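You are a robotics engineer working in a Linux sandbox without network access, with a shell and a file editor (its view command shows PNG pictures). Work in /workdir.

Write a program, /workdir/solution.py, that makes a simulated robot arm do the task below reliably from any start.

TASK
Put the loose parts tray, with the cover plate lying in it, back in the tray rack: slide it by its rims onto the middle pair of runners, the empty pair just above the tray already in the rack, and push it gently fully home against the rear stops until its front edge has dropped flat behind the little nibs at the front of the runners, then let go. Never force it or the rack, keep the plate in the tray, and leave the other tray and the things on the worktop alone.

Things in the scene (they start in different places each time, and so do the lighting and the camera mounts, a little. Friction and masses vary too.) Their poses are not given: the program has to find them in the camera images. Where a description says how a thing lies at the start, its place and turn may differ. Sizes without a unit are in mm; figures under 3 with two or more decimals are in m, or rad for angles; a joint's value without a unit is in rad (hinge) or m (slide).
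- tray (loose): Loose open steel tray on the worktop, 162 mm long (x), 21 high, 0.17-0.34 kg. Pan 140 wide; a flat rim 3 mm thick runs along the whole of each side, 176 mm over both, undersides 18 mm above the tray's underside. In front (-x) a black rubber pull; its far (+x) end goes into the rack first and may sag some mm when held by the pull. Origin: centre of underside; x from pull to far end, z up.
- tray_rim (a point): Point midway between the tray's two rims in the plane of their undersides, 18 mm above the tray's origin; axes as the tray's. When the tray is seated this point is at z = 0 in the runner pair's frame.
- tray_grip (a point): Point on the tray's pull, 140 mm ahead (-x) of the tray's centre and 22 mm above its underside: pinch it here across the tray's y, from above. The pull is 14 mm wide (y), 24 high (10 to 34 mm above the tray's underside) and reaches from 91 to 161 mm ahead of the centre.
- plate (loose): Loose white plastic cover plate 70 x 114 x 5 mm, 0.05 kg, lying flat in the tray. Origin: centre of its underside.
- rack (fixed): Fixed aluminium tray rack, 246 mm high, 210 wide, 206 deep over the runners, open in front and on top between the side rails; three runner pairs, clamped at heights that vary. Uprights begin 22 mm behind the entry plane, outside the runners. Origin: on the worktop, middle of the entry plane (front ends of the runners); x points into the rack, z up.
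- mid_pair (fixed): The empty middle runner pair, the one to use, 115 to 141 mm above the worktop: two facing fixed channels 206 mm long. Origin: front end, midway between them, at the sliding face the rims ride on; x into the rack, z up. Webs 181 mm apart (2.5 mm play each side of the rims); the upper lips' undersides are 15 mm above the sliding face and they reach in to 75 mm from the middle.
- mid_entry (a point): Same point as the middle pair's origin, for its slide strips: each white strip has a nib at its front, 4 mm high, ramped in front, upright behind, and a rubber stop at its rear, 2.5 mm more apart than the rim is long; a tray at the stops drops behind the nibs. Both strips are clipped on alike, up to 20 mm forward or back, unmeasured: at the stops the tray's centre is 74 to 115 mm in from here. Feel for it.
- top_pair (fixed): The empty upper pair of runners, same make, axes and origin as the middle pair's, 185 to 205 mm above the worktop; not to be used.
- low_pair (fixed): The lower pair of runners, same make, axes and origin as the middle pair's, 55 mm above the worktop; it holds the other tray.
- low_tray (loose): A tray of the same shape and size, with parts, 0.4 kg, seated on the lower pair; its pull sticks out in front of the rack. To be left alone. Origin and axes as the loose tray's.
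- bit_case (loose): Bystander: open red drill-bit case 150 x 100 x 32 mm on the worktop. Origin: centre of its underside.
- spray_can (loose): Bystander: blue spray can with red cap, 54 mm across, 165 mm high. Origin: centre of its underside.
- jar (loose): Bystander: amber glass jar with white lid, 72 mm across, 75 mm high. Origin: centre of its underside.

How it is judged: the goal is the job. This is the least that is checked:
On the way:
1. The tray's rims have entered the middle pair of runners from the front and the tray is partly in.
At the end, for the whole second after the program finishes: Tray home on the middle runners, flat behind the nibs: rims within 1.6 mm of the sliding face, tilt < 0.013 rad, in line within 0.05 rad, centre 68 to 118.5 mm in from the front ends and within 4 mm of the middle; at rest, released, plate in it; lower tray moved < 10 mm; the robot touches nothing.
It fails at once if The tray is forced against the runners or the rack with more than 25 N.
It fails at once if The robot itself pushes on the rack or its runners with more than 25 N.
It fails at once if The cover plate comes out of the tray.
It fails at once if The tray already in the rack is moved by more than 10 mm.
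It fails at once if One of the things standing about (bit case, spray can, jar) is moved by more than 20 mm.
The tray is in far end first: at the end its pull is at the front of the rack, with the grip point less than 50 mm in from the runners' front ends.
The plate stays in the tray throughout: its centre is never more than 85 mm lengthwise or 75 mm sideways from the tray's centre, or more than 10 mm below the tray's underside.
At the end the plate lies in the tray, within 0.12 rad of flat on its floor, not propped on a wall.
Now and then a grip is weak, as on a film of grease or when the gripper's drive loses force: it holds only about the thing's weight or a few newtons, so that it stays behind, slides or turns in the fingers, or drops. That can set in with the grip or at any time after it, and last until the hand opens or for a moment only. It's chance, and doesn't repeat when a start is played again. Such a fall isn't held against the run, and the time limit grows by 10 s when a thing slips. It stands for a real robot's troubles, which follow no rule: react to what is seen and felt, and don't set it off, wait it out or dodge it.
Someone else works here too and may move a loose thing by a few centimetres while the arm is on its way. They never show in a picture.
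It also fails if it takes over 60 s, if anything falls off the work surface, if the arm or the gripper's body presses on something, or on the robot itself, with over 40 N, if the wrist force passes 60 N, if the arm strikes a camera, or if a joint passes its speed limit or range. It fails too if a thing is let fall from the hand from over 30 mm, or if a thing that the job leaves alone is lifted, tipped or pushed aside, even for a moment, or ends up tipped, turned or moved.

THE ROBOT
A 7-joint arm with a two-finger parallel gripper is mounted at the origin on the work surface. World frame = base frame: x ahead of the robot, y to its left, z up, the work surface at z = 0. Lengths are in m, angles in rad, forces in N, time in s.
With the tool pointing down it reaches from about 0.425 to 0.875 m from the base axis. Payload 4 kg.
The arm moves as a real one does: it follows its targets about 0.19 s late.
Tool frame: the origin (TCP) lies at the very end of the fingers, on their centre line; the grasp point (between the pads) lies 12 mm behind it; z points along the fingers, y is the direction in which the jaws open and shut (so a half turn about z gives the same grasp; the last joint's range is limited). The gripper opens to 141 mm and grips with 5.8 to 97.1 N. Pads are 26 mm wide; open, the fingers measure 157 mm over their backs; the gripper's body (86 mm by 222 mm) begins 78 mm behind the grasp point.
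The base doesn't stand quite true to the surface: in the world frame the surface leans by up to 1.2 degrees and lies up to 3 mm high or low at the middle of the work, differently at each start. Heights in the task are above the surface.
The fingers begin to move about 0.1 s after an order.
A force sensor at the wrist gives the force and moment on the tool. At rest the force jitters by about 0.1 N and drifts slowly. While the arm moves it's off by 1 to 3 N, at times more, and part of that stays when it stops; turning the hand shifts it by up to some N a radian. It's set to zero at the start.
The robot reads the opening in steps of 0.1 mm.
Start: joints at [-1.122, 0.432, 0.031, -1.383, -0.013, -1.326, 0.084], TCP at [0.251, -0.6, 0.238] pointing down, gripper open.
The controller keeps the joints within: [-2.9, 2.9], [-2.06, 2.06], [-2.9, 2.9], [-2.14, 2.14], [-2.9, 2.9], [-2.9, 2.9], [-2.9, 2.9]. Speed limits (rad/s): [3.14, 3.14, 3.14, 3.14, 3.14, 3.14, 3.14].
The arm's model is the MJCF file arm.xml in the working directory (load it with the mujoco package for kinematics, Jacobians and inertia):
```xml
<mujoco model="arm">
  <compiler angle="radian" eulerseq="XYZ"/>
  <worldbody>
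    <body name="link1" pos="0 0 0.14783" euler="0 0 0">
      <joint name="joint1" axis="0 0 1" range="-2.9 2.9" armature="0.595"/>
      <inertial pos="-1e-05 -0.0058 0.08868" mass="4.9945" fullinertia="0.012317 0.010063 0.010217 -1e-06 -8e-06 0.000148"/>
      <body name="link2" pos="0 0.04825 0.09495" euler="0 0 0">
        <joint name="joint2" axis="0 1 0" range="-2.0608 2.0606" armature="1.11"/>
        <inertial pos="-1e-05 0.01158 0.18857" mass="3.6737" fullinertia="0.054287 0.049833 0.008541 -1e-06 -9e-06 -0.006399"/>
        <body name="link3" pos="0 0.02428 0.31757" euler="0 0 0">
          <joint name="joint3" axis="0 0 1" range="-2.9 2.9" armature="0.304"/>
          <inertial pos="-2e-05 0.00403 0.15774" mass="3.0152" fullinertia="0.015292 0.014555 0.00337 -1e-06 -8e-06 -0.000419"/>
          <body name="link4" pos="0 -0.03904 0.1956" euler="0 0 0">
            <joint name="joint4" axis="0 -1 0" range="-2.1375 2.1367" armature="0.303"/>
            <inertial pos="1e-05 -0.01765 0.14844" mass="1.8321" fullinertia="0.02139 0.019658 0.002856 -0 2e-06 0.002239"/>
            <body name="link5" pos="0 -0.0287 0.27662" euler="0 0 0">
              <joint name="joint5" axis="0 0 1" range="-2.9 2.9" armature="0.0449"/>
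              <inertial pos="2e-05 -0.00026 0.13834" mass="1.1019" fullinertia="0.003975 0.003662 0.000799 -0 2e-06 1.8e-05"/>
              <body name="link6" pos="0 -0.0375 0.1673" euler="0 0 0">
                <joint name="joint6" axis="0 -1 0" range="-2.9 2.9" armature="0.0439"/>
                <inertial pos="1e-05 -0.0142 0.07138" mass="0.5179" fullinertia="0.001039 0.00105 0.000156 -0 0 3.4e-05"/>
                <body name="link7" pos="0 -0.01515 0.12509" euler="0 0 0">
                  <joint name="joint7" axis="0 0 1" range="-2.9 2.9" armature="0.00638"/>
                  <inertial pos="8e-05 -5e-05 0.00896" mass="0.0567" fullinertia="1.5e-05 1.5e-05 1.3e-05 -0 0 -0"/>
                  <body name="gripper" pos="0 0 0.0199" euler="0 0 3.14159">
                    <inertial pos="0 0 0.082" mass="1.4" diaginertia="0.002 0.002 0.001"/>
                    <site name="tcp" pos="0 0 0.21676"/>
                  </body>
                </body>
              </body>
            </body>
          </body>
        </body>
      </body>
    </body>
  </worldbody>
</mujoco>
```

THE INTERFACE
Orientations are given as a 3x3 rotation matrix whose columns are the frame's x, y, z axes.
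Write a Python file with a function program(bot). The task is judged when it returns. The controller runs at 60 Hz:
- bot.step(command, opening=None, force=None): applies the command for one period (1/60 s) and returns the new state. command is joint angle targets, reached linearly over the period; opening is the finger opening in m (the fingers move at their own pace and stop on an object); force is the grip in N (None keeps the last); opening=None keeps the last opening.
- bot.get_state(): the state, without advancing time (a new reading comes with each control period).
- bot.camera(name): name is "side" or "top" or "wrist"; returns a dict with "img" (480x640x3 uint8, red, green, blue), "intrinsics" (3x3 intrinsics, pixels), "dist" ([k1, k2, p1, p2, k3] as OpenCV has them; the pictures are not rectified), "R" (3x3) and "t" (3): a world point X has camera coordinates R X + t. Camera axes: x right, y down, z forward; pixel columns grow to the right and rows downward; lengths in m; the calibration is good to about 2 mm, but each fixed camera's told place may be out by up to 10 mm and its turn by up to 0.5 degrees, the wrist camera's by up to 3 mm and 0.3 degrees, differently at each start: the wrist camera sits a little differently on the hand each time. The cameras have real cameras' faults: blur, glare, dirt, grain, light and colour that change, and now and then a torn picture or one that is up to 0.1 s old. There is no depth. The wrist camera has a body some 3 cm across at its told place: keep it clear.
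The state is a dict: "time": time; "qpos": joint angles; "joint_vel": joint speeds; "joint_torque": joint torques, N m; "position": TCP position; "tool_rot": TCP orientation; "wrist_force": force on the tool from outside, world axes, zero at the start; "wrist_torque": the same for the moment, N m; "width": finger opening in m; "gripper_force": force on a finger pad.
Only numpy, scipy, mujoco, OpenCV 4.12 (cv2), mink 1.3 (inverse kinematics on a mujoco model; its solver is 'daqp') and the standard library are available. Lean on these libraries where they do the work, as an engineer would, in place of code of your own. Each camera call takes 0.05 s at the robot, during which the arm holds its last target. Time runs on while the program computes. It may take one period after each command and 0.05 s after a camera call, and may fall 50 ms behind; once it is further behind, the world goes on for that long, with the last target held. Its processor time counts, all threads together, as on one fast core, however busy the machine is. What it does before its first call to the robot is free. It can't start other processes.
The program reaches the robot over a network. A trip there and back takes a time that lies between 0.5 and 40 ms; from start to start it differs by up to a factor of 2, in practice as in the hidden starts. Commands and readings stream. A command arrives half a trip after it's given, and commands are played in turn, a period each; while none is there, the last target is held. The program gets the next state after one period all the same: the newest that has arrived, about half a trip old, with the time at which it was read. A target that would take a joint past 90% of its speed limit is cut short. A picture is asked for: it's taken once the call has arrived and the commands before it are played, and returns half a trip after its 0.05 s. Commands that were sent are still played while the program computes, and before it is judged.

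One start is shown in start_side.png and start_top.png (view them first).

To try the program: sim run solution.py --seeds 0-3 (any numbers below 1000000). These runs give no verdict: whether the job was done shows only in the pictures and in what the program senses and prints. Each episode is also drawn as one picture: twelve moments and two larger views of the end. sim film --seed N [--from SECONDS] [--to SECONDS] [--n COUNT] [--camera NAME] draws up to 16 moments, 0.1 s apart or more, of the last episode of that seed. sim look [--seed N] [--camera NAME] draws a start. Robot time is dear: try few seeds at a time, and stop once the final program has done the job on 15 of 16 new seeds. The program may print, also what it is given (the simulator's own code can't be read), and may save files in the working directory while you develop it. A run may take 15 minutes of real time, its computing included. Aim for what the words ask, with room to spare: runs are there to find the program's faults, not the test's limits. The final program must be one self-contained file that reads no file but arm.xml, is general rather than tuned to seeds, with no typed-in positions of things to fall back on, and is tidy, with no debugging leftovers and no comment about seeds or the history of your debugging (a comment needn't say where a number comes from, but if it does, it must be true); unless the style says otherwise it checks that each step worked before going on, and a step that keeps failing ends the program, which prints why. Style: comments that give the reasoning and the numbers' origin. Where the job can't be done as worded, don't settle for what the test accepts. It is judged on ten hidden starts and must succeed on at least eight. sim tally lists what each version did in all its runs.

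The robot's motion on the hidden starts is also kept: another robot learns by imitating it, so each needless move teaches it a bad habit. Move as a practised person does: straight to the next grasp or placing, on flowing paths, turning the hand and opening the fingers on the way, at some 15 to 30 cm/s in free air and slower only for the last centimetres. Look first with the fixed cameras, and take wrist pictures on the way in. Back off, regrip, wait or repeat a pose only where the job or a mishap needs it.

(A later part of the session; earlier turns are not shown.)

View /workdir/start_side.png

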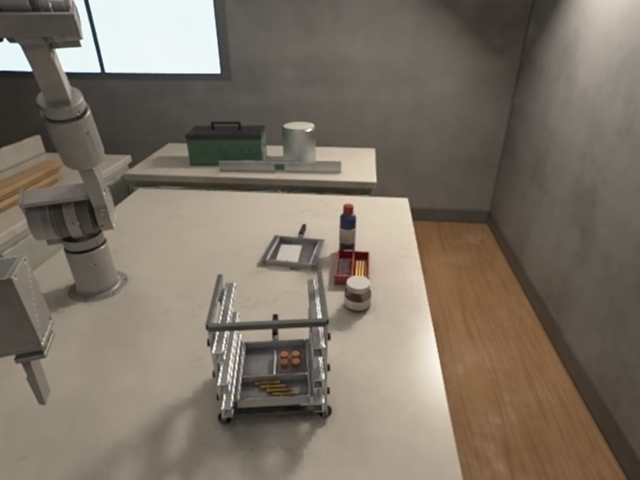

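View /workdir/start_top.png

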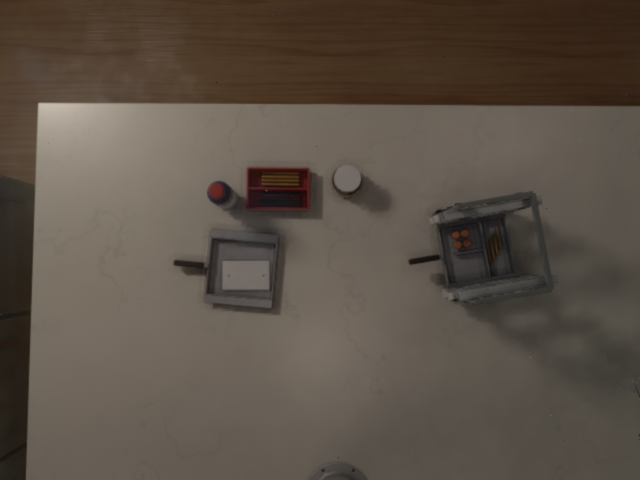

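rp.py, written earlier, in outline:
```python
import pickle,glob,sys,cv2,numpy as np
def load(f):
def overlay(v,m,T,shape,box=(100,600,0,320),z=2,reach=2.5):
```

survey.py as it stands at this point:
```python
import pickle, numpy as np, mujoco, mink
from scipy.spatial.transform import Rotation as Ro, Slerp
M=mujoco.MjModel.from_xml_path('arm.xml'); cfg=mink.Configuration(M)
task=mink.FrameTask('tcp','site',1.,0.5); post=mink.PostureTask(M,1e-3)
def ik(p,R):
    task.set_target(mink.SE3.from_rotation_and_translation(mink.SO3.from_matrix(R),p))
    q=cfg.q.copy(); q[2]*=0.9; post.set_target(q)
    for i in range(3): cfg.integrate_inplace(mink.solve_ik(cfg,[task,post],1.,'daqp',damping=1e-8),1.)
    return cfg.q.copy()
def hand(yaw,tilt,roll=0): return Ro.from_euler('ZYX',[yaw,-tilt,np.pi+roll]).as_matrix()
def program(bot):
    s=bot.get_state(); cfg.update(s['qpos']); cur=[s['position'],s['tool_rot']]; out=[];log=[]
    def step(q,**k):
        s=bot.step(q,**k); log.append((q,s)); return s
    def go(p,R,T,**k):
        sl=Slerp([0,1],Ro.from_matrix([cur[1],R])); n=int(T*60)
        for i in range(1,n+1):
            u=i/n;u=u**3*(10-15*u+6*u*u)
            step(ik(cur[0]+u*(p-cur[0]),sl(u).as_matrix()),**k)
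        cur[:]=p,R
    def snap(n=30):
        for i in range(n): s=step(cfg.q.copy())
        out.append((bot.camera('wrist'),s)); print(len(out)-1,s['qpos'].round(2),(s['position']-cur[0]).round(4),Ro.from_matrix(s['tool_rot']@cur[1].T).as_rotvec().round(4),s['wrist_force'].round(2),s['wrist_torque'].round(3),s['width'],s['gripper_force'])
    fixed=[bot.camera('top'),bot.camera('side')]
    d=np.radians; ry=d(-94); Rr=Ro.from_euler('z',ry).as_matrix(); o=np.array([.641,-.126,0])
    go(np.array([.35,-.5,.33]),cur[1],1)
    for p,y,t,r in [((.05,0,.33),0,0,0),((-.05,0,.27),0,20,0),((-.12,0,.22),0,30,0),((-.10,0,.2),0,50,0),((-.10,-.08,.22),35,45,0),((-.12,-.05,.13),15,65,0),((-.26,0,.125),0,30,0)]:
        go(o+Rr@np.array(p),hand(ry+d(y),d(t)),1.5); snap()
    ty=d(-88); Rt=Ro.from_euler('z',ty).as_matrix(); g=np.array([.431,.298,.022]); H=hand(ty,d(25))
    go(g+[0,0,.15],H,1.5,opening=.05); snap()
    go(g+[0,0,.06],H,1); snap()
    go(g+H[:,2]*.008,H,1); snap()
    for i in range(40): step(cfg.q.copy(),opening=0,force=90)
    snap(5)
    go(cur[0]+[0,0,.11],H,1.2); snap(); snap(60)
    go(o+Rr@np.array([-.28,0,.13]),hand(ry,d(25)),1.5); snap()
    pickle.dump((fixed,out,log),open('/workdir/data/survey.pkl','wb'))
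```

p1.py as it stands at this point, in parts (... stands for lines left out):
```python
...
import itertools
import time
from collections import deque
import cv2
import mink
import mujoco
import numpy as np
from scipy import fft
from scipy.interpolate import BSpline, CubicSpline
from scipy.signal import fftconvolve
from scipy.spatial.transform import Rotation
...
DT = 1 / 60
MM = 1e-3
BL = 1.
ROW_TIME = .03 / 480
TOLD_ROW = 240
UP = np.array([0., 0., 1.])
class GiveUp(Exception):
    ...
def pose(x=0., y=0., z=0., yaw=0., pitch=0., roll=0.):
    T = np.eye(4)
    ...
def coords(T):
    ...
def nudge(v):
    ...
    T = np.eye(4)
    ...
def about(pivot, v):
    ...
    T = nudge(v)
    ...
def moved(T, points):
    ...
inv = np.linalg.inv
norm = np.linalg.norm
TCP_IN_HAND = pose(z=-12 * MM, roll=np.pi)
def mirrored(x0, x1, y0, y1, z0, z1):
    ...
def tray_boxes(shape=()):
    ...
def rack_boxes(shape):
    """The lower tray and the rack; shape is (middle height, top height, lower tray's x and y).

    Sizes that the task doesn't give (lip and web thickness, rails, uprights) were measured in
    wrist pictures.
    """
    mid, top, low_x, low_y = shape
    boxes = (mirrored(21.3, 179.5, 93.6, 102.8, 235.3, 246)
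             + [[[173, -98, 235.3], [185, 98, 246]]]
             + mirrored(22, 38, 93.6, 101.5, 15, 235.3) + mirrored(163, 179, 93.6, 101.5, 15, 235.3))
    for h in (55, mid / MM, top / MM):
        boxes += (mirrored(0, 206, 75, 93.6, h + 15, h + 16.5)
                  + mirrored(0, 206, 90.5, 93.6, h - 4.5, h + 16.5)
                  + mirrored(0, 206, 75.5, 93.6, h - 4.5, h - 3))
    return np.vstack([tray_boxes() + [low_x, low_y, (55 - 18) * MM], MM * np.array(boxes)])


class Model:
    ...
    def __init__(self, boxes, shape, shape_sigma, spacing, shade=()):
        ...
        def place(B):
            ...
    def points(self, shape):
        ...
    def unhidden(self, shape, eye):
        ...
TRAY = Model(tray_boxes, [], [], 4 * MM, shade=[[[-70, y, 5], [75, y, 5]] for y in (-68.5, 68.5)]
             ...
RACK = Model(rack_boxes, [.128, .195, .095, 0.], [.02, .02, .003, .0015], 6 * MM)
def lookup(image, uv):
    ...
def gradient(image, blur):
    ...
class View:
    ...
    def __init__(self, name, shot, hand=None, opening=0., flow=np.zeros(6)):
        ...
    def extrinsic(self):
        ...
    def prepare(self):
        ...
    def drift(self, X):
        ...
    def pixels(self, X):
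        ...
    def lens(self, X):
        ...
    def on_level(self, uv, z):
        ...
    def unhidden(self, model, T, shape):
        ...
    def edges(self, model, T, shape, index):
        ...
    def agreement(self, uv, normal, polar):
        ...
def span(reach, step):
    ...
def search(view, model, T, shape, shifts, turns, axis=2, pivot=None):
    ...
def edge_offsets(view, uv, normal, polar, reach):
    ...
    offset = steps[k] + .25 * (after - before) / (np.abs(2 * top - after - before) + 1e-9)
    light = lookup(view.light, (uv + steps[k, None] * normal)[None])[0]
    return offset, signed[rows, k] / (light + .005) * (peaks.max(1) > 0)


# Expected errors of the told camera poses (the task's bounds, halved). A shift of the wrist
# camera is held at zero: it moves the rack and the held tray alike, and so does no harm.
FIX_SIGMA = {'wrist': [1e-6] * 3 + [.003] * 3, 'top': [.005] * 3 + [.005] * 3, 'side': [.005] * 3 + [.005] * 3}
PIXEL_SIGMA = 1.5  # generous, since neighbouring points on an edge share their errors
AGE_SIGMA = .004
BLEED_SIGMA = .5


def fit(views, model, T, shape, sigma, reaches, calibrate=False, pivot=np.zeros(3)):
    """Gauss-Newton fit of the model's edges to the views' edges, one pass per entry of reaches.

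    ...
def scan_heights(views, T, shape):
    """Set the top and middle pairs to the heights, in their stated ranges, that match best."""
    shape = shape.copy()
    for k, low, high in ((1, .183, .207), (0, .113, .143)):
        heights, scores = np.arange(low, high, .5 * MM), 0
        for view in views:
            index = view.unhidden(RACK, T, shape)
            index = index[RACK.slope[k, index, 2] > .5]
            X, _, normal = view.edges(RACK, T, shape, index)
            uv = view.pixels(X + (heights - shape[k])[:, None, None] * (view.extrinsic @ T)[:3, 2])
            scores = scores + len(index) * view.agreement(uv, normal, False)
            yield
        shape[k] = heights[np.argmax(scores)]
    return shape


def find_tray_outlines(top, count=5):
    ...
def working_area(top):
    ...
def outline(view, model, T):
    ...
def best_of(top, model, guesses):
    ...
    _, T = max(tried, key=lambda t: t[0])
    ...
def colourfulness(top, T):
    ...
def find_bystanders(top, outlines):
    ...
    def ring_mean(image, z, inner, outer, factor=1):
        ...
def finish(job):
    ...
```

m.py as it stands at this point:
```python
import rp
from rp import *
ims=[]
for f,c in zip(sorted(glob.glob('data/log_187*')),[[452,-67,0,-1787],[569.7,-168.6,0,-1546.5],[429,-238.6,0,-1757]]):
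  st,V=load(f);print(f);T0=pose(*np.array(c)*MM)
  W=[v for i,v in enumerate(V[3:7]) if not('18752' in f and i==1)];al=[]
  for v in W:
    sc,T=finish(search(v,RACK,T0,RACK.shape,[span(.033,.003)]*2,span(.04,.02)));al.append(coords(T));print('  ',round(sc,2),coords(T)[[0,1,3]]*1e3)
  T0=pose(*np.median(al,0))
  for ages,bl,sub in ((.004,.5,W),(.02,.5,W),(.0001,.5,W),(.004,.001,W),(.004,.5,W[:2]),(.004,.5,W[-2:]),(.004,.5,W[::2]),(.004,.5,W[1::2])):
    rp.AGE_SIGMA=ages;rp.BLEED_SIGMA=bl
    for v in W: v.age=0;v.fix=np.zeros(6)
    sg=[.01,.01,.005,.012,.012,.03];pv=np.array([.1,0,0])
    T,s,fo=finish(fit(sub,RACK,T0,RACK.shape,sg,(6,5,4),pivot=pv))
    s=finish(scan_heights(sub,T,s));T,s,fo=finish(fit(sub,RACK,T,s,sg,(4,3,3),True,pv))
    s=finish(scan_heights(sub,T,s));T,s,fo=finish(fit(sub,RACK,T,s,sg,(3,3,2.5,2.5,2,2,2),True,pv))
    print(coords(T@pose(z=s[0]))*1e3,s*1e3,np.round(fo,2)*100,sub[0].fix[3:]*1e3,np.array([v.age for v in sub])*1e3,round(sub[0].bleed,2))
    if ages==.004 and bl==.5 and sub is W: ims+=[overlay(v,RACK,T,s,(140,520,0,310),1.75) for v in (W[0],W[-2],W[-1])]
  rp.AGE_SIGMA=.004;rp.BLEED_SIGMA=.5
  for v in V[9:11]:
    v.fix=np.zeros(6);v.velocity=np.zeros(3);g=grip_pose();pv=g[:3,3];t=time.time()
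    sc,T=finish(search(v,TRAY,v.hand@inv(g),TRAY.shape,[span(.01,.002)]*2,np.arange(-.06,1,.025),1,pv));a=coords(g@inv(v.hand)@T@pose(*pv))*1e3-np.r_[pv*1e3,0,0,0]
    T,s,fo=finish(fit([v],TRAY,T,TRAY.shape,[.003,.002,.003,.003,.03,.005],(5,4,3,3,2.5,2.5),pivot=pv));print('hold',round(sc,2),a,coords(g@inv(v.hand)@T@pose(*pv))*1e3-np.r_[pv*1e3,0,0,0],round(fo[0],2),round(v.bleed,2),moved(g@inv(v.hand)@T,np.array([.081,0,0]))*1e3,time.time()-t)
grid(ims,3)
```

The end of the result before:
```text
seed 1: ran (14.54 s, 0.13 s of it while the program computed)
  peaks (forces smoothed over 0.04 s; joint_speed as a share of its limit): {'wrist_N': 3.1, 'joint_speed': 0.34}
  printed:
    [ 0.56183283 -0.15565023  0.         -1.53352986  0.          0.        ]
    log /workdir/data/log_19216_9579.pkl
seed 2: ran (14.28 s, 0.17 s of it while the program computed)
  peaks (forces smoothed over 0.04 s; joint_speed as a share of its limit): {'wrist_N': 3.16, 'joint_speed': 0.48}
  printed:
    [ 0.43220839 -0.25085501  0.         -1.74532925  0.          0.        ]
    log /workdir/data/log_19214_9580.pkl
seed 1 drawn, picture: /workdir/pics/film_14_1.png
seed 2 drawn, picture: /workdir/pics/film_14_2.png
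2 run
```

```bash
cd /workdir; cat > m.py <<'E'
import rp
from rp import *
ims=[]
for f,c in zip(['data/log_19216_9579.pkl','data/log_19214_9580.pkl'],[[571,-167,3,-1540],[427,-245,0,-1755]]):
  st,V=load(f);print(f);T0=pose(*np.array(c)*MM);V=V[3:]
  S=V[::3];Mv=[v for v in V if v not in S]
  rp.AGE_SIGMA=1e-5
  sg=[.01,.01,.005,.012,.012,.03];pv=np.array([.1,0,0])
  sc,T0=finish(search(S[0],RACK,T0,RACK.shape,[span(.015,.0015)]*2,span(.04,.01)))
  T,s,fo=finish(fit(S,RACK,T0,RACK.shape,sg,(6,5,4,4),pivot=pv))
  s=finish(scan_heights(S,T,s));T,s,fo=finish(fit(S,RACK,T,s,sg,(4,3,3,3),True,pv))
  s=finish(scan_heights(S,T,s));T,s,fo=finish(fit(S,RACK,T,s,sg,(3,3,2.5,2.5,2,2,2,2,2),True,pv))
  print(coords(T@pose(z=s[0]))*1e3,s*1e3,np.round(fo,2)*100,S[0].fix[3:]*1e3,round(S[0].bleed,2))
  ims+=[overlay(v,RACK,T,s,(140,520,0,310),1.75) for v in (S[0],S[1],S[4])]
  for v in Mv:
    v.fix=S[0].fix;idx=v.unhidden(RACK,T,s);best=[]
    for ro in np.arange(-.02,.061,.002):
      for age in np.arange(-.04,.11,.002):
        rp.ROW_TIME=ro/480;rp.TOLD_ROW=150;v.age=age;X,uv,n=v.edges(RACK,T,s,idx);g=lookup(v.sharp,uv[None])[0];l=lookup(v.light,uv[None])[0]+.01
        best.append(((np.tanh(abs((g*n).sum(1))/l/.2)*lookup(v.free,uv[None])[0]).mean(),ro,age))
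    print(v.flow*1e3,np.array(max(best))*1e3)
grid(ims,3)
E
OPENBLAS_NUM_THREADS=1 python m.py
```

View /workdir/pics/z.png

```text
data/log_19216_9579.pkl
[  572.   -168.4   139.1 -1547.4    -2.6   -15.2] [135.7 202.2  93.2  -0.3] [44. 42. 46. 43. 45. 56.] [ -0.   2. -13.] -0.17
[   5.  -285.    77.2    4.    12.4   40.1] [354.8  56.    2. ]
[   0.4 -201.8   54.6   -1.3   -2.8  -35. ] [307.4  60.   -4. ]
[  0.9 277.7 -73.3  -0.4  -2.5   0.5] [320.4 -20.    4. ]
[  3.9 209.1 -56.9   3.9   7.9  43.1] [375.7 -16.    4. ]
[  -7.4 -269.1   89.7   -0.1   27.2   -1.3] [364.9  56.    2. ]
[  -0.1 -213.5   58.6   -0.8   -0.5  -34.7] [312.5  60.   -4. ]
[284.4   1.6  -1.2  -2.    3.2   0.4] [300.3   4.    0. ]
[240.4  -3.   -0.7   2.3  10.5   8.4] [318.5  -0.    0. ]
[-283.5   -7.9    7.8    1.4    4.    12.2] [323.7   4.    2. ]
[-240.1    4.4    2.3   -2.    -3.7   -7.8] [327.5   4.    2. ]
data/log_19214_9580.pkl
[  422.8  -252.7   125.6 -1755.7    12.4   -10. ] [130.1 193.7  91.5   1.2] [43. 33. 46. 33. 52. 44.] [ 0.9 -3.2 -4.6] -0.35
[   6.  -270.    74.3    1.7   10.    22. ] [339.6  46.  -14. ]
[   0.5 -195.4   53.4   -4.2   -3.7  -46.6] [280.  60.   6.]
[  1.2 276.4 -73.3   0.2   0.3  -9.1] [289.7 -20.   -2. ]
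[  8.1 191.4 -52.6   5.   20.5  71.5] [344.3 -20.   -4. ]
[  -2.4 -299.3   89.8    0.1   37.    54.3] [335.4  50.  -12. ]
[  -0.2 -203.2   55.9    0.2   -3.6  -52.7] [289.3  60.    6. ]
[291.7 -23.3   4.8   8.8  16.6  51.3] [259.8  -2.    0. ]
[237.7  -0.   -0.5   2.1  15.7   4.5] [305.   6.   0.]
[-282.6   -9.6    7.1    5.8    9.    17.3] [288.6   2.    2. ]
[-239.6   11.5   -0.5    1.7  -10.7  -26. ] [279.6   4.    0. ]
```

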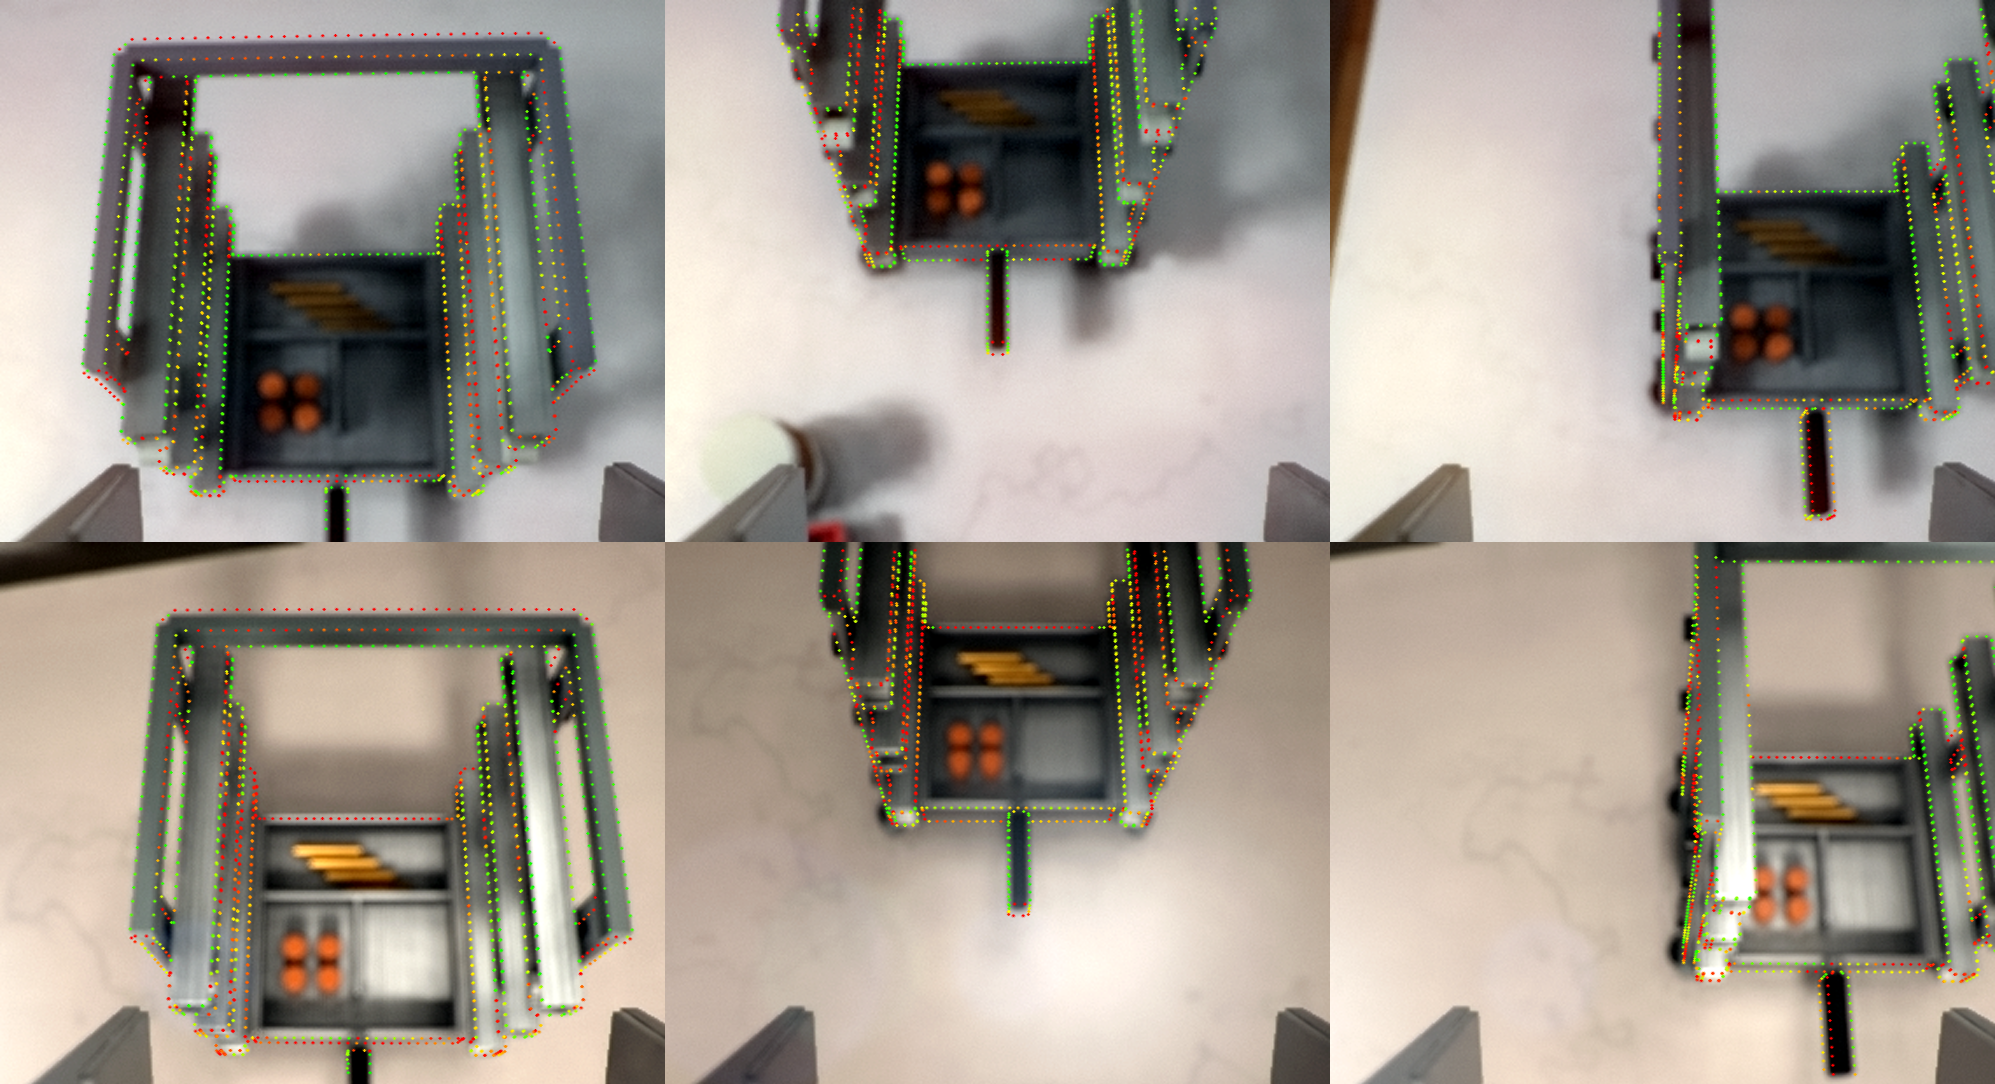

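```bash
cd /workdir; sed -i 's/^ROW_TIME = .*/ROW_TIME = 0/' p1.py; cat > m.py <<'E'
import rp
from rp import *
D=dict(hm=128,ht=195,lx=95.,ly=0.,W=93.6,t=1.5,b=4.5,Yl=75.5,Yu=75.,L=206.,rx0=21.3,rx1=177.,ry0=93.6,ry1=102.8,rz0=235.3,bx0=171.,bx1=182.,bz0=235.,bz1=246.,ux0=22.,ux1=38.,vx0=161.,vx1=177.,uy1=101.5)
def bx(sh):
    g=type('g',(),dict(zip(D,np.array(sh)/MM)))
    B=mirrored(g.rx0,g.rx1,g.ry0,g.ry1,g.rz0,246)+[[[g.bx0,-98,g.bz0],[g.bx1,98,g.bz1]]]+mirrored(g.ux0,g.ux1,93.6,g.uy1,15,g.rz0)+mirrored(g.vx0,g.vx1,93.6,g.uy1,15,g.rz0)
    for h in (55,g.hm,g.ht): B+=mirrored(0,g.L,g.Yu,g.W,h+15,h+15+g.t)+mirrored(0,g.L,90.5,g.W,h-g.b,h+15+g.t)+mirrored(0,g.L,g.Yl,g.W,h-g.b,h-g.b+1.5)
    return np.vstack([tray_boxes()+[g.lx*MM,g.ly*MM,.037],MM*np.array(B)])
M=Model(bx,np.array(list(D.values()))*MM,[.003]*len(D),.005)
f,out,log=pickle.load(open('data/survey.pkl','rb'));VV=[]
for c,s in out[:6]:
    T=np.eye(4);T[:3,:3],T[:3,3]=s['tool_rot'],s['position'];v=View('wrist',c,T@inv(TCP_IN_HAND),s['width']);finish(v.prepare());VV.append(v)
sets=[(load('data/log_19216_9579.pkl')[1][3:],[572,-168.4,3.4,-1547,-2,-15],(135.7,202.2)),(load('data/log_19214_9580.pkl')[1][3:],[423,-252,-4,-1755,12,-10],(130.1,193.7)),(VV,[641,-121,1,-1688,18,8],(124,195.6))]
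rp.FIX_SIGMA['wrist']=[.002]*3+[.006]*3;rp.AGE_SIGMA=.002
ims=[];res=[]
for V,c,h in sets:
    T=pose(*np.array(c)*MM);s=M.shape.copy();s[:2]=np.array(h)*MM;sg=[.01]*3+[.02]*3
    M.shape_sigma=np.r_[[.003]*4,[1e-6]*(len(D)-4)];T,s,fo=finish(fit(V,M,T,s,sg,(6,5,5,4,4,4,3,3),True))
    M.shape_sigma=np.full(len(D),.003)
    for r in (4,3,2.5): T,s,fo=finish(fit(V,M,T,s,sg,[r]*5,True))
    print(coords(T)*1e3,np.round(fo,2)*100,V[0].fix*1e3,round(V[0].bleed,2),np.array([v.age for v in V])*1e3);res.append(s*1e3)
    ims+=[overlay(v,M,T,s,(140,520,0,310),1.75) for v in (V[0],V[3],V[-1])]
for n,r in zip(D,np.array(res).T): print(n,r)
grid(ims,3)
E
OPENBLAS_NUM_THREADS=1 python m.py
```

View /workdir/pics/z.png

```text
[  569.1  -168.7     3.5 -1545.3     0.9   -16.8] [60. 55. 53. 51. 53. 57. 60. 56. 54. 51. 44. 49. 57. 48. 46. 62.] [ -0.1   0.3   0.3   2.1   1.3 -12. ] 0.34 [-0.5  0.2  1.2  0.   1.   0.8 -0.  -0.5  0.8  0.   0.3 -0.2  0.   1.5  1.5 -0.7]
[  423.5  -251.5    -6.2 -1755.9    16.8    -4.8] [56. 53. 50. 44. 50. 54. 57. 52. 50. 44. 44. 46. 57. 46. 49. 54.] [-0.2  1.8 -0.5  5.6 -0.3 -5.8] -0.14 [ 0.   0.7 -0.9  0.1  1.6  0.5  1.8  0.5 -2.   0.   0.4 -0.1 -0.2  1.9  0.6 -0.3]
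[  640.1  -121.4     4.1 -1693.4    18.9     8.6] [45. 53. 51. 55. 48. 44.] [  0.1   0.7   4.8  -5.   -0.1 -15. ] 0.0 [0. 0. 0. 0. 0. 0.]
hm [136.3 129.4 123.8]
ht [202.7 192.6 195.9]
lx [93.4 96.7 94.6]
ly [ 0.3  0.6 -0.5]
W [93.8 94.5 94.4]
t [1.5 0.9 1.7]
b [5.7 3.7 4.5]
Yl [75.1 75.7 76.3]
Yu [76.  76.3 76. ]
L [206.2 206.5 209. ]
rx0 [22.2 22.5 22.9]
rx1 [176.9 177.1 180.6]
ry0 [94.5 94.3 94.8]
ry1 [103.2 103.4 104. ]
rz0 [233.  235.1 235. ]
bx0 [171.6 172.2 174.6]
bx1 [182.2 182.8 186.2]
bz0 [235.6 235.9 235.4]
bz1 [245.8 245.4 245.6]
ux0 [23.3 23.1 23.3]
ux1 [44.4 40.9 35. ]
vx0 [154.1 158.9 166.5]
vx1 [183.9 169.8 168.4]
uy1 [101.9 102.  102.5]
```

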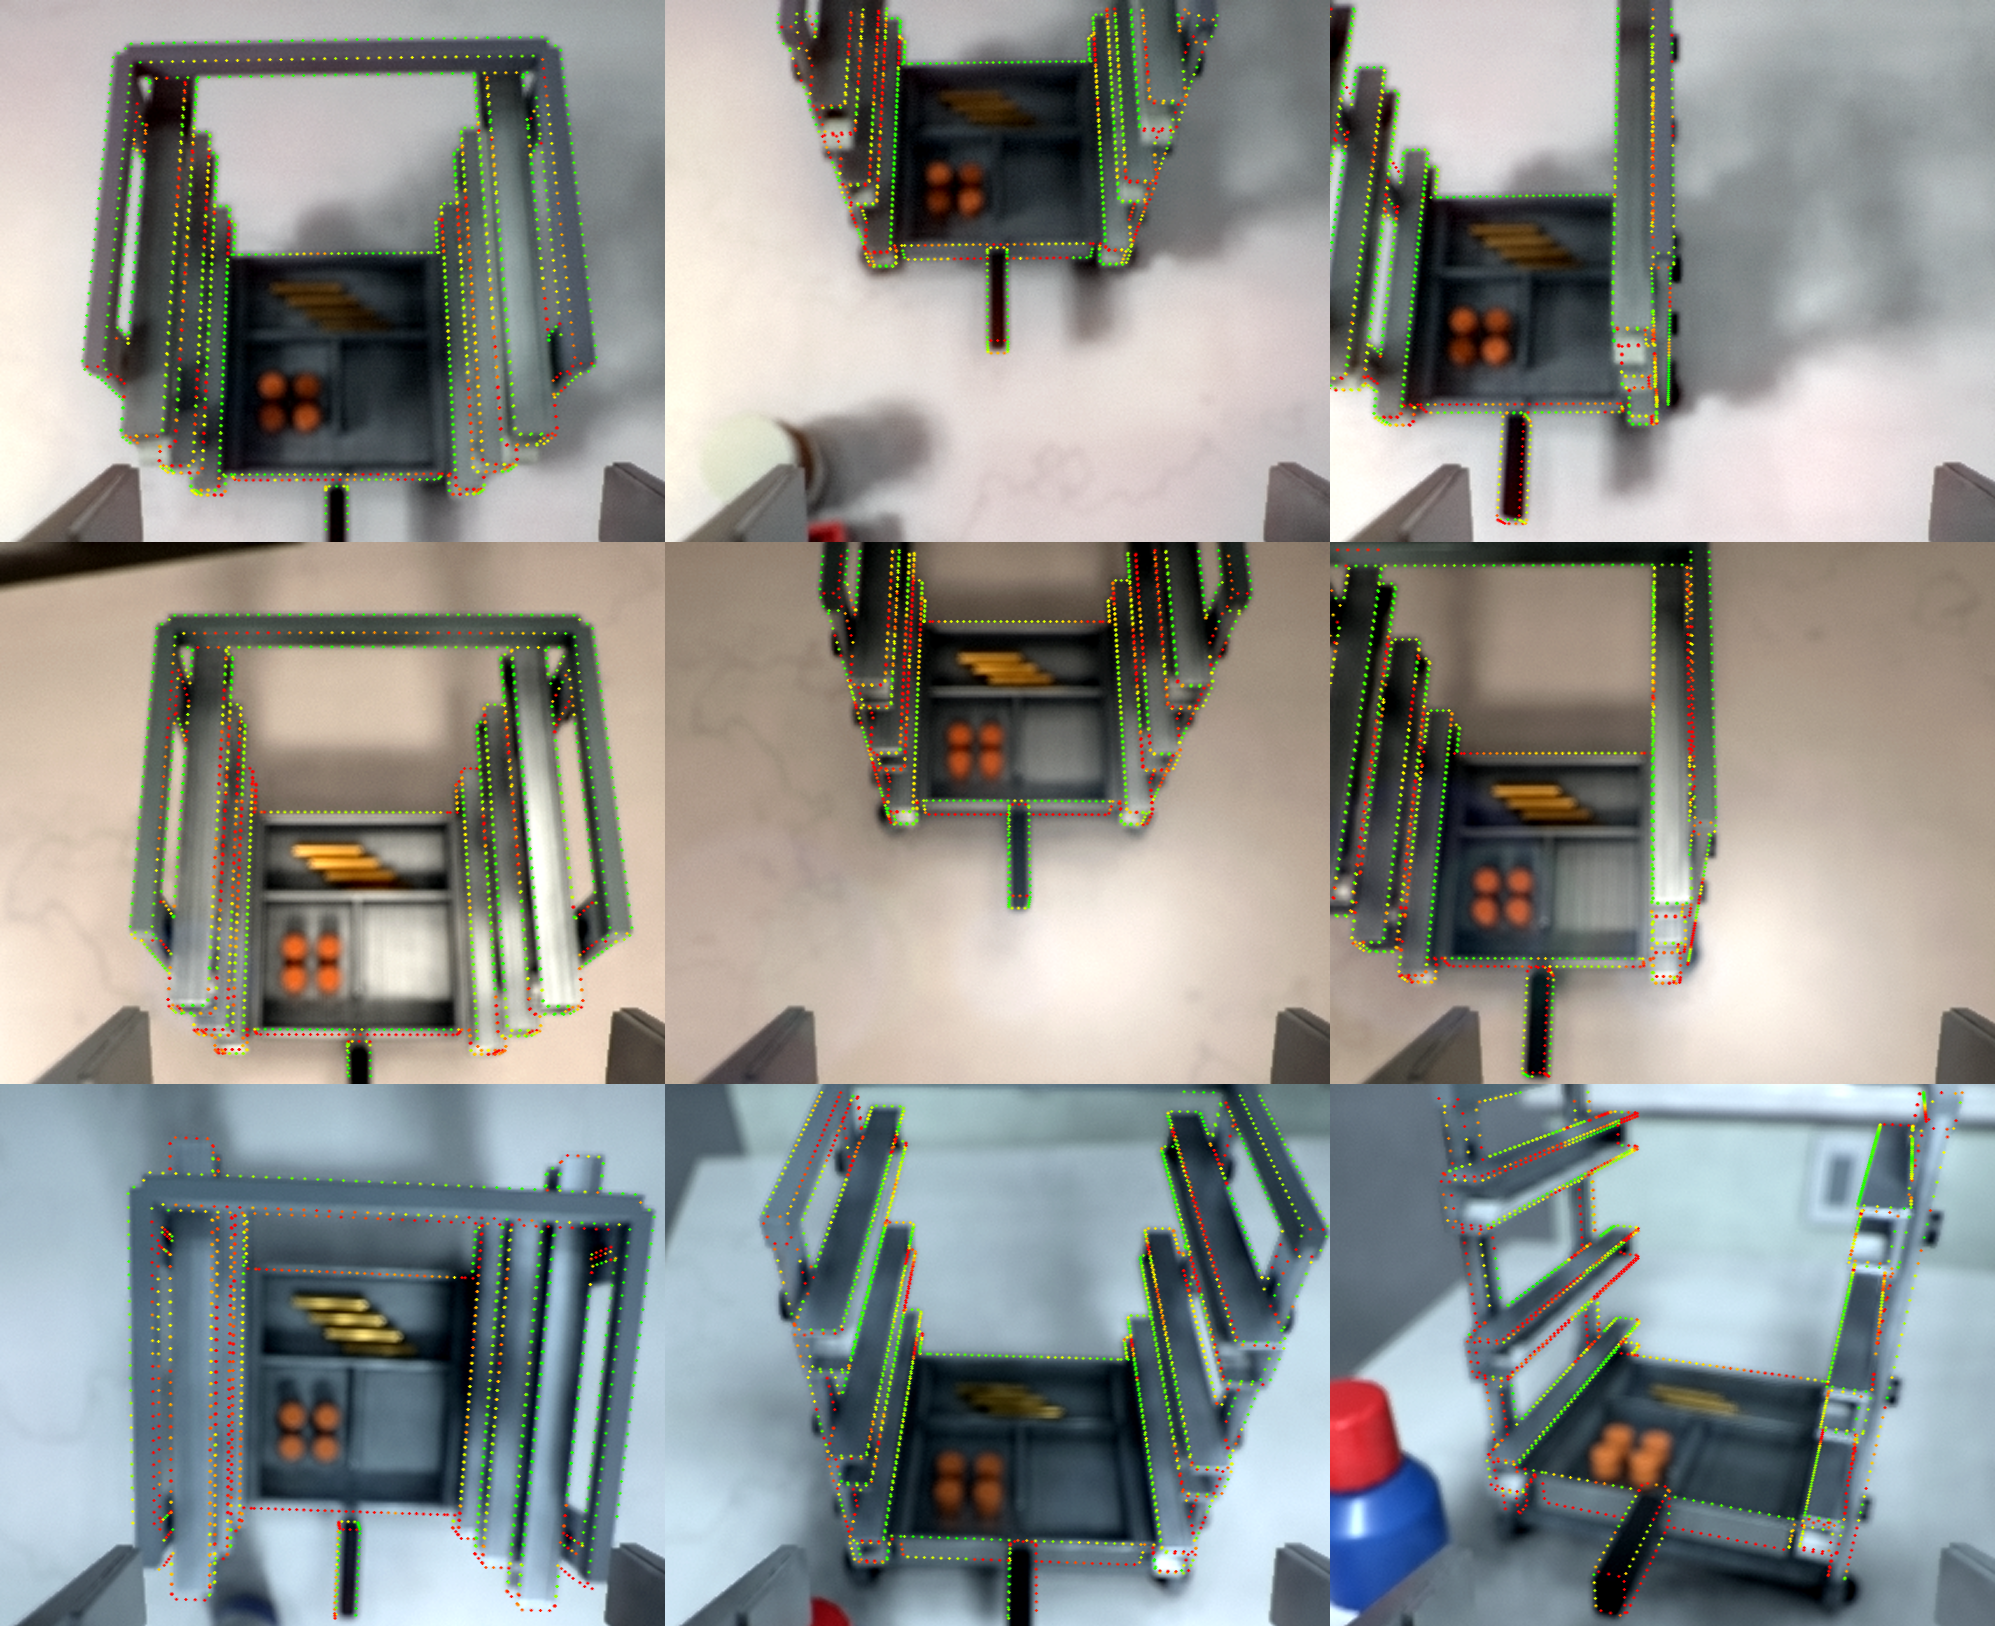

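```bash
cd /workdir; python - <<'E'
s=open('p1.py').read()
a=s.index("    boxes = (mirrored(21.3"); b=s.index("    return np.vstack([tray_boxes() +")
s=s[:a]+'''    boxes = (mirrored(22, 177, 94, 103, 234.5, 246) + [[[171.7, -98, 235.5], [182.3, 98, 246]]]
             + mirrored(23, 42, 94, 101.7, 15, 234.5) + mirrored(157, 176, 94, 101.7, 15, 234.5))
    for h in (55, mid / MM, top / MM):
        boxes += (mirrored(0, 206, 75.5, 94, h + 15, h + 16.5)
                  + mirrored(0, 206, 90.5, 94, h - 4.5, h + 16.5)
                  + mirrored(0, 206, 75.5, 94, h - 4.5, h - 3))
'''+s[b:]
s=s.replace("[1e-6] * 3 + [.003] * 3","[1e-6] * 3 + [.004, .004, .01]").replace("AGE_SIGMA = .004","AGE_SIGMA = .001")
s=s.replace("        shape[k] = heights[np.argmax(scores)]","        shape[k] = heights[np.argmax(scores)]\n        DBG[:]=heights,scores").replace("BL = 1.","DBG=[]\nBL = 1.")
open('p1.py','w').write(s)
E
cat > m.py <<'E'
import rp
from rp import *
ims=[]
def peaks():
    h,s=rp.DBG;return [(round(float(h[i])*1e3,1),round(float(s[i]))) for i in np.argsort(-s) if s[i]>=s[max(0,i-3):i+4].max()][:3]
for f,c in zip(sorted(glob.glob('data/log_187*')),[[452,-67,0,-1787],[569.7,-168.6,0,-1546.5],[429,-238.6,0,-1757]]):
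  st,V=load(f);print(f);T0=pose(*np.array(c)*MM)
  W=[v for i,v in enumerate(V[3:7]) if not('18752' in f and i==1)];al=[]
  for v in W:
    sc,T=finish(search(v,RACK,T0,RACK.shape,[span(.033,.003)]*2,span(.04,.02)));al.append(coords(T));print('  ',round(sc,2),coords(T)[[0,1,3]]*1e3)
  T0=pose(*np.median(al,0))
  for sub in (W[:2],W[-2:],W[::2],W[1:],W):
    for v in W: v.age=0;v.fix=np.zeros(6)
    sg=[.01,.01,.005,.012,.012,.03];pv=np.array([.1,0,0])
    T,s,fo=finish(fit(sub,RACK,T0,RACK.shape,sg,(7,6,5,4),True,pivot=pv))
    s=finish(scan_heights(sub,T,s));T,s,fo=finish(fit(sub,RACK,T,s,sg,(4,4,3,3),True,pv))
    s=finish(scan_heights(sub,T,s));T,s,fo=finish(fit(sub,RACK,T,s,sg,(3,3,2.5,2.5,2,2,2,2),True,pv))
    print(coords(T@pose(z=s[0]))*1e3,s*1e3,np.round(fo,2)*100,sub[0].fix[3:]*1e3,np.array([v.age for v in sub])*1e3,round(sub[0].bleed,2),peaks())
  for v in W: finish(scan_heights([v],T,s));print('   ',peaks())
  v=V[1];sc,Ts=finish(search(v,RACK,T,s,[span(.03,.002)]*2,span(.02,.01),0));Ts,s2,fo=finish(fit([v],RACK,Ts,s,[.01]*6,(3,3,2,2,2,1.5,1.5)));finish(scan_heights([v],Ts,s));print('side',sc,fo,s2*1e3,peaks())
  u=v.pixels(moved(v.extrinsic@Ts,np.array([.1,0,.12]))).astype(int);ims+=[overlay(v,RACK,Ts,s2,(max(0,u[0]-110),max(0,u[0]-110)+220,min(260,u[1]-110),min(260,u[1]-110)+220),3)]
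grid(ims,3)
E
OPENBLAS_NUM_THREADS=1 python m.py
```

View /workdir/pics/z.png

```text
data/log_18736_5410.pkl
   0.3 [  452.   -67. -1787.]
   0.34 [  451.8   -57.8 -1767. ]
   0.26 [  455.3   -55.4 -1767. ]
   0.19 [  454.9   -67.6 -1787. ]
[  453.9   -58.6   140.8 -1792.3     5.      1.7] [137.8 199.5  93.6  -0. ] [51. 44.] [  2.    0.3 -11.1] [-1.3  1.2] 0.09 [(140.0, 179), (121.0, 164)]
[  453.2   -64.    140.9 -1786.7     3.8     1.8] [137.5 199.6  91.7  -0.5] [46. 41.] [ 0.4 -0.  -5.1] [-0.8  0.8] 0.12 [(137.0, 201), (122.5, 160)]
[  453.3   -61.8   140.6 -1799.9     1.5     3.3] [137.7 199.3  92.9  -0.9] [51. 46.] [ -0.2  -0.1 -19.6] [ 5.  -4.8] -0.03 [(139.5, 194), (122.0, 180)]
[  452.7   -64.    140.6 -1791.1     5.4     1.9] [137.1 199.5  92.   -0.3] [49. 46. 41.] [ 0.9 -0.3 -9.6] [-1.3  0.6  0.5] 0.22 [(137.5, 299), (121.5, 243)]
[  452.9   -61.8   140.6 -1797.8     1.7     2.8] [137.8 199.6  91.7  -0.4] [50. 44. 45. 41.] [  1.   -0.6 -17.2] [ 5.2  1.5 -2.5 -4.4] 0.06 [(138.5, 378), (121.0, 327)]
    [(121.0, 83), (140.0, 82)]
    [(139.0, 100), (121.0, 81)]
    [(138.5, 112), (130.5, 103), (123.5, 98)]
    [(138.0, 84), (119.0, 69)]
side 0.49158427 [np.float64(0.6477649613462523)] [136.7 199.9  93.9   0.5] [(138.0, 170), (118.5, 90)]
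data/log_18738_5412.pkl
   0.32 [  572.6  -165.5 -1546.5]
   0.28 [  577.7  -168.5 -1566.5]
   0.29 [  570.8  -171.5 -1526.5]
   0.2 [  572.8  -171.5 -1546.5]
[  571.3  -168.7   139.3 -1546.1     5.3   -16. ] [135.9 201.6  93.6   0.6] [51. 48.] [  1.8   0.5 -13. ] [-0.3 -0. ] 0.13 [(135.5, 201), (122.0, 152)]
[  571.3  -169.7   138.5 -1547.     -0.4   -15.2] [135.  201.3  93.1  -0.4] [50. 45.] [ -0.7   0.2 -13. ] [-0.8  0.8] 0.25 [(134.5, 153), (118.5, 137)]
[  571.2  -168.8   138.9 -1545.9     3.4   -16.3] [135.6 201.5  93.5   0.1] [51. 50.] [  1.7   0.3 -12.7] [-0.4  0.2] 0.17 [(135.0, 199), (122.0, 162)]
[  571.4  -169.8   139.  -1547.      0.5   -15.4] [135.4 201.4  93.4  -0.2] [48. 50. 45.] [ -1.2   0.4 -13.3] [-0.3 -0.6  0.8] 0.16 [(135.0, 251), (119.0, 202)]
[  571.5  -169.3   138.9 -1546.6     1.8   -15.2] [135.5 201.5  93.5  -0.2] [51. 48. 50. 45.] [  0.1   0.8 -13.2] [-0.7 -0.3 -0.3  1.1] 0.18 [(135.0, 353), (121.0, 286)]
    [(135.5, 101), (121.0, 84)]
    [(135.5, 98)]
    [(135.0, 97)]
    [(114.5, 65), (132.5, 56)]
side 0.43458852 [np.float64(0.6083888553602133)] [136.8 202.8  91.8  -0.1] [(137.5, 101), (119.0, 49)]
data/log_18752_5413.pkl
   0.24 [  423.8  -249.8 -1757. ]
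   0.25 [  426.2  -253.3 -1757. ]
   0.19 [  426.8  -250.4 -1757. ]
[  424.9  -252.2   126.  -1758.9    19.5    -0.8] [130.6 192.6  97.4  -0.6] [55. 45.] [ 3.   0.8 -9.3] [ 0.7 -1.1] -0.42 [(129.0, 163), (113.5, 119)]
[  424.3  -253.2   125.1 -1753.3    11.1    -5.1] [129.1 192.3  97.7   0.3] [45. 40.] [-0.1 -0.2 -4.7] [-0.5  0.5] -0.25 [(127.5, 157), (142.5, 99)]
[  424.8  -252.6   124.9 -1756.3    17.1    -0.4] [129.5 192.2  97.   -0.5] [55. 39.] [ 1.9  1.2 -7.5] [ 0.6 -0.7] -0.52 [(128.0, 138), (113.0, 102), (142.5, 79)]
[  424.3  -253.2   125.1 -1753.3    11.1    -5.1] [129.1 192.3  97.7   0.3] [45. 40.] [-0.1 -0.2 -4.7] [-0.5  0.5] -0.25 [(127.5, 157), (142.5, 99)]
[  425.   -252.1   125.3 -1757.     16.7    -1. ] [129.9 192.3  97.7  -0.4] [54. 45. 39.] [ 3.   1.3 -8.1] [ 0.2 -0.7 -0.4] -0.43 [(129.0, 228), (113.5, 163), (142.5, 135)]
    [(130.0, 73), (113.0, 59), (142.5, 36)]
    [(128.5, 90), (116.0, 62)]
    [(127.5, 67), (114.0, 45), (142.5, 41)]
side 0.49977773 [np.float64(0.6724360410443656)] [129.6 193.6  93.2  -1.3] [(130.0, 181), (113.0, 91)]
```

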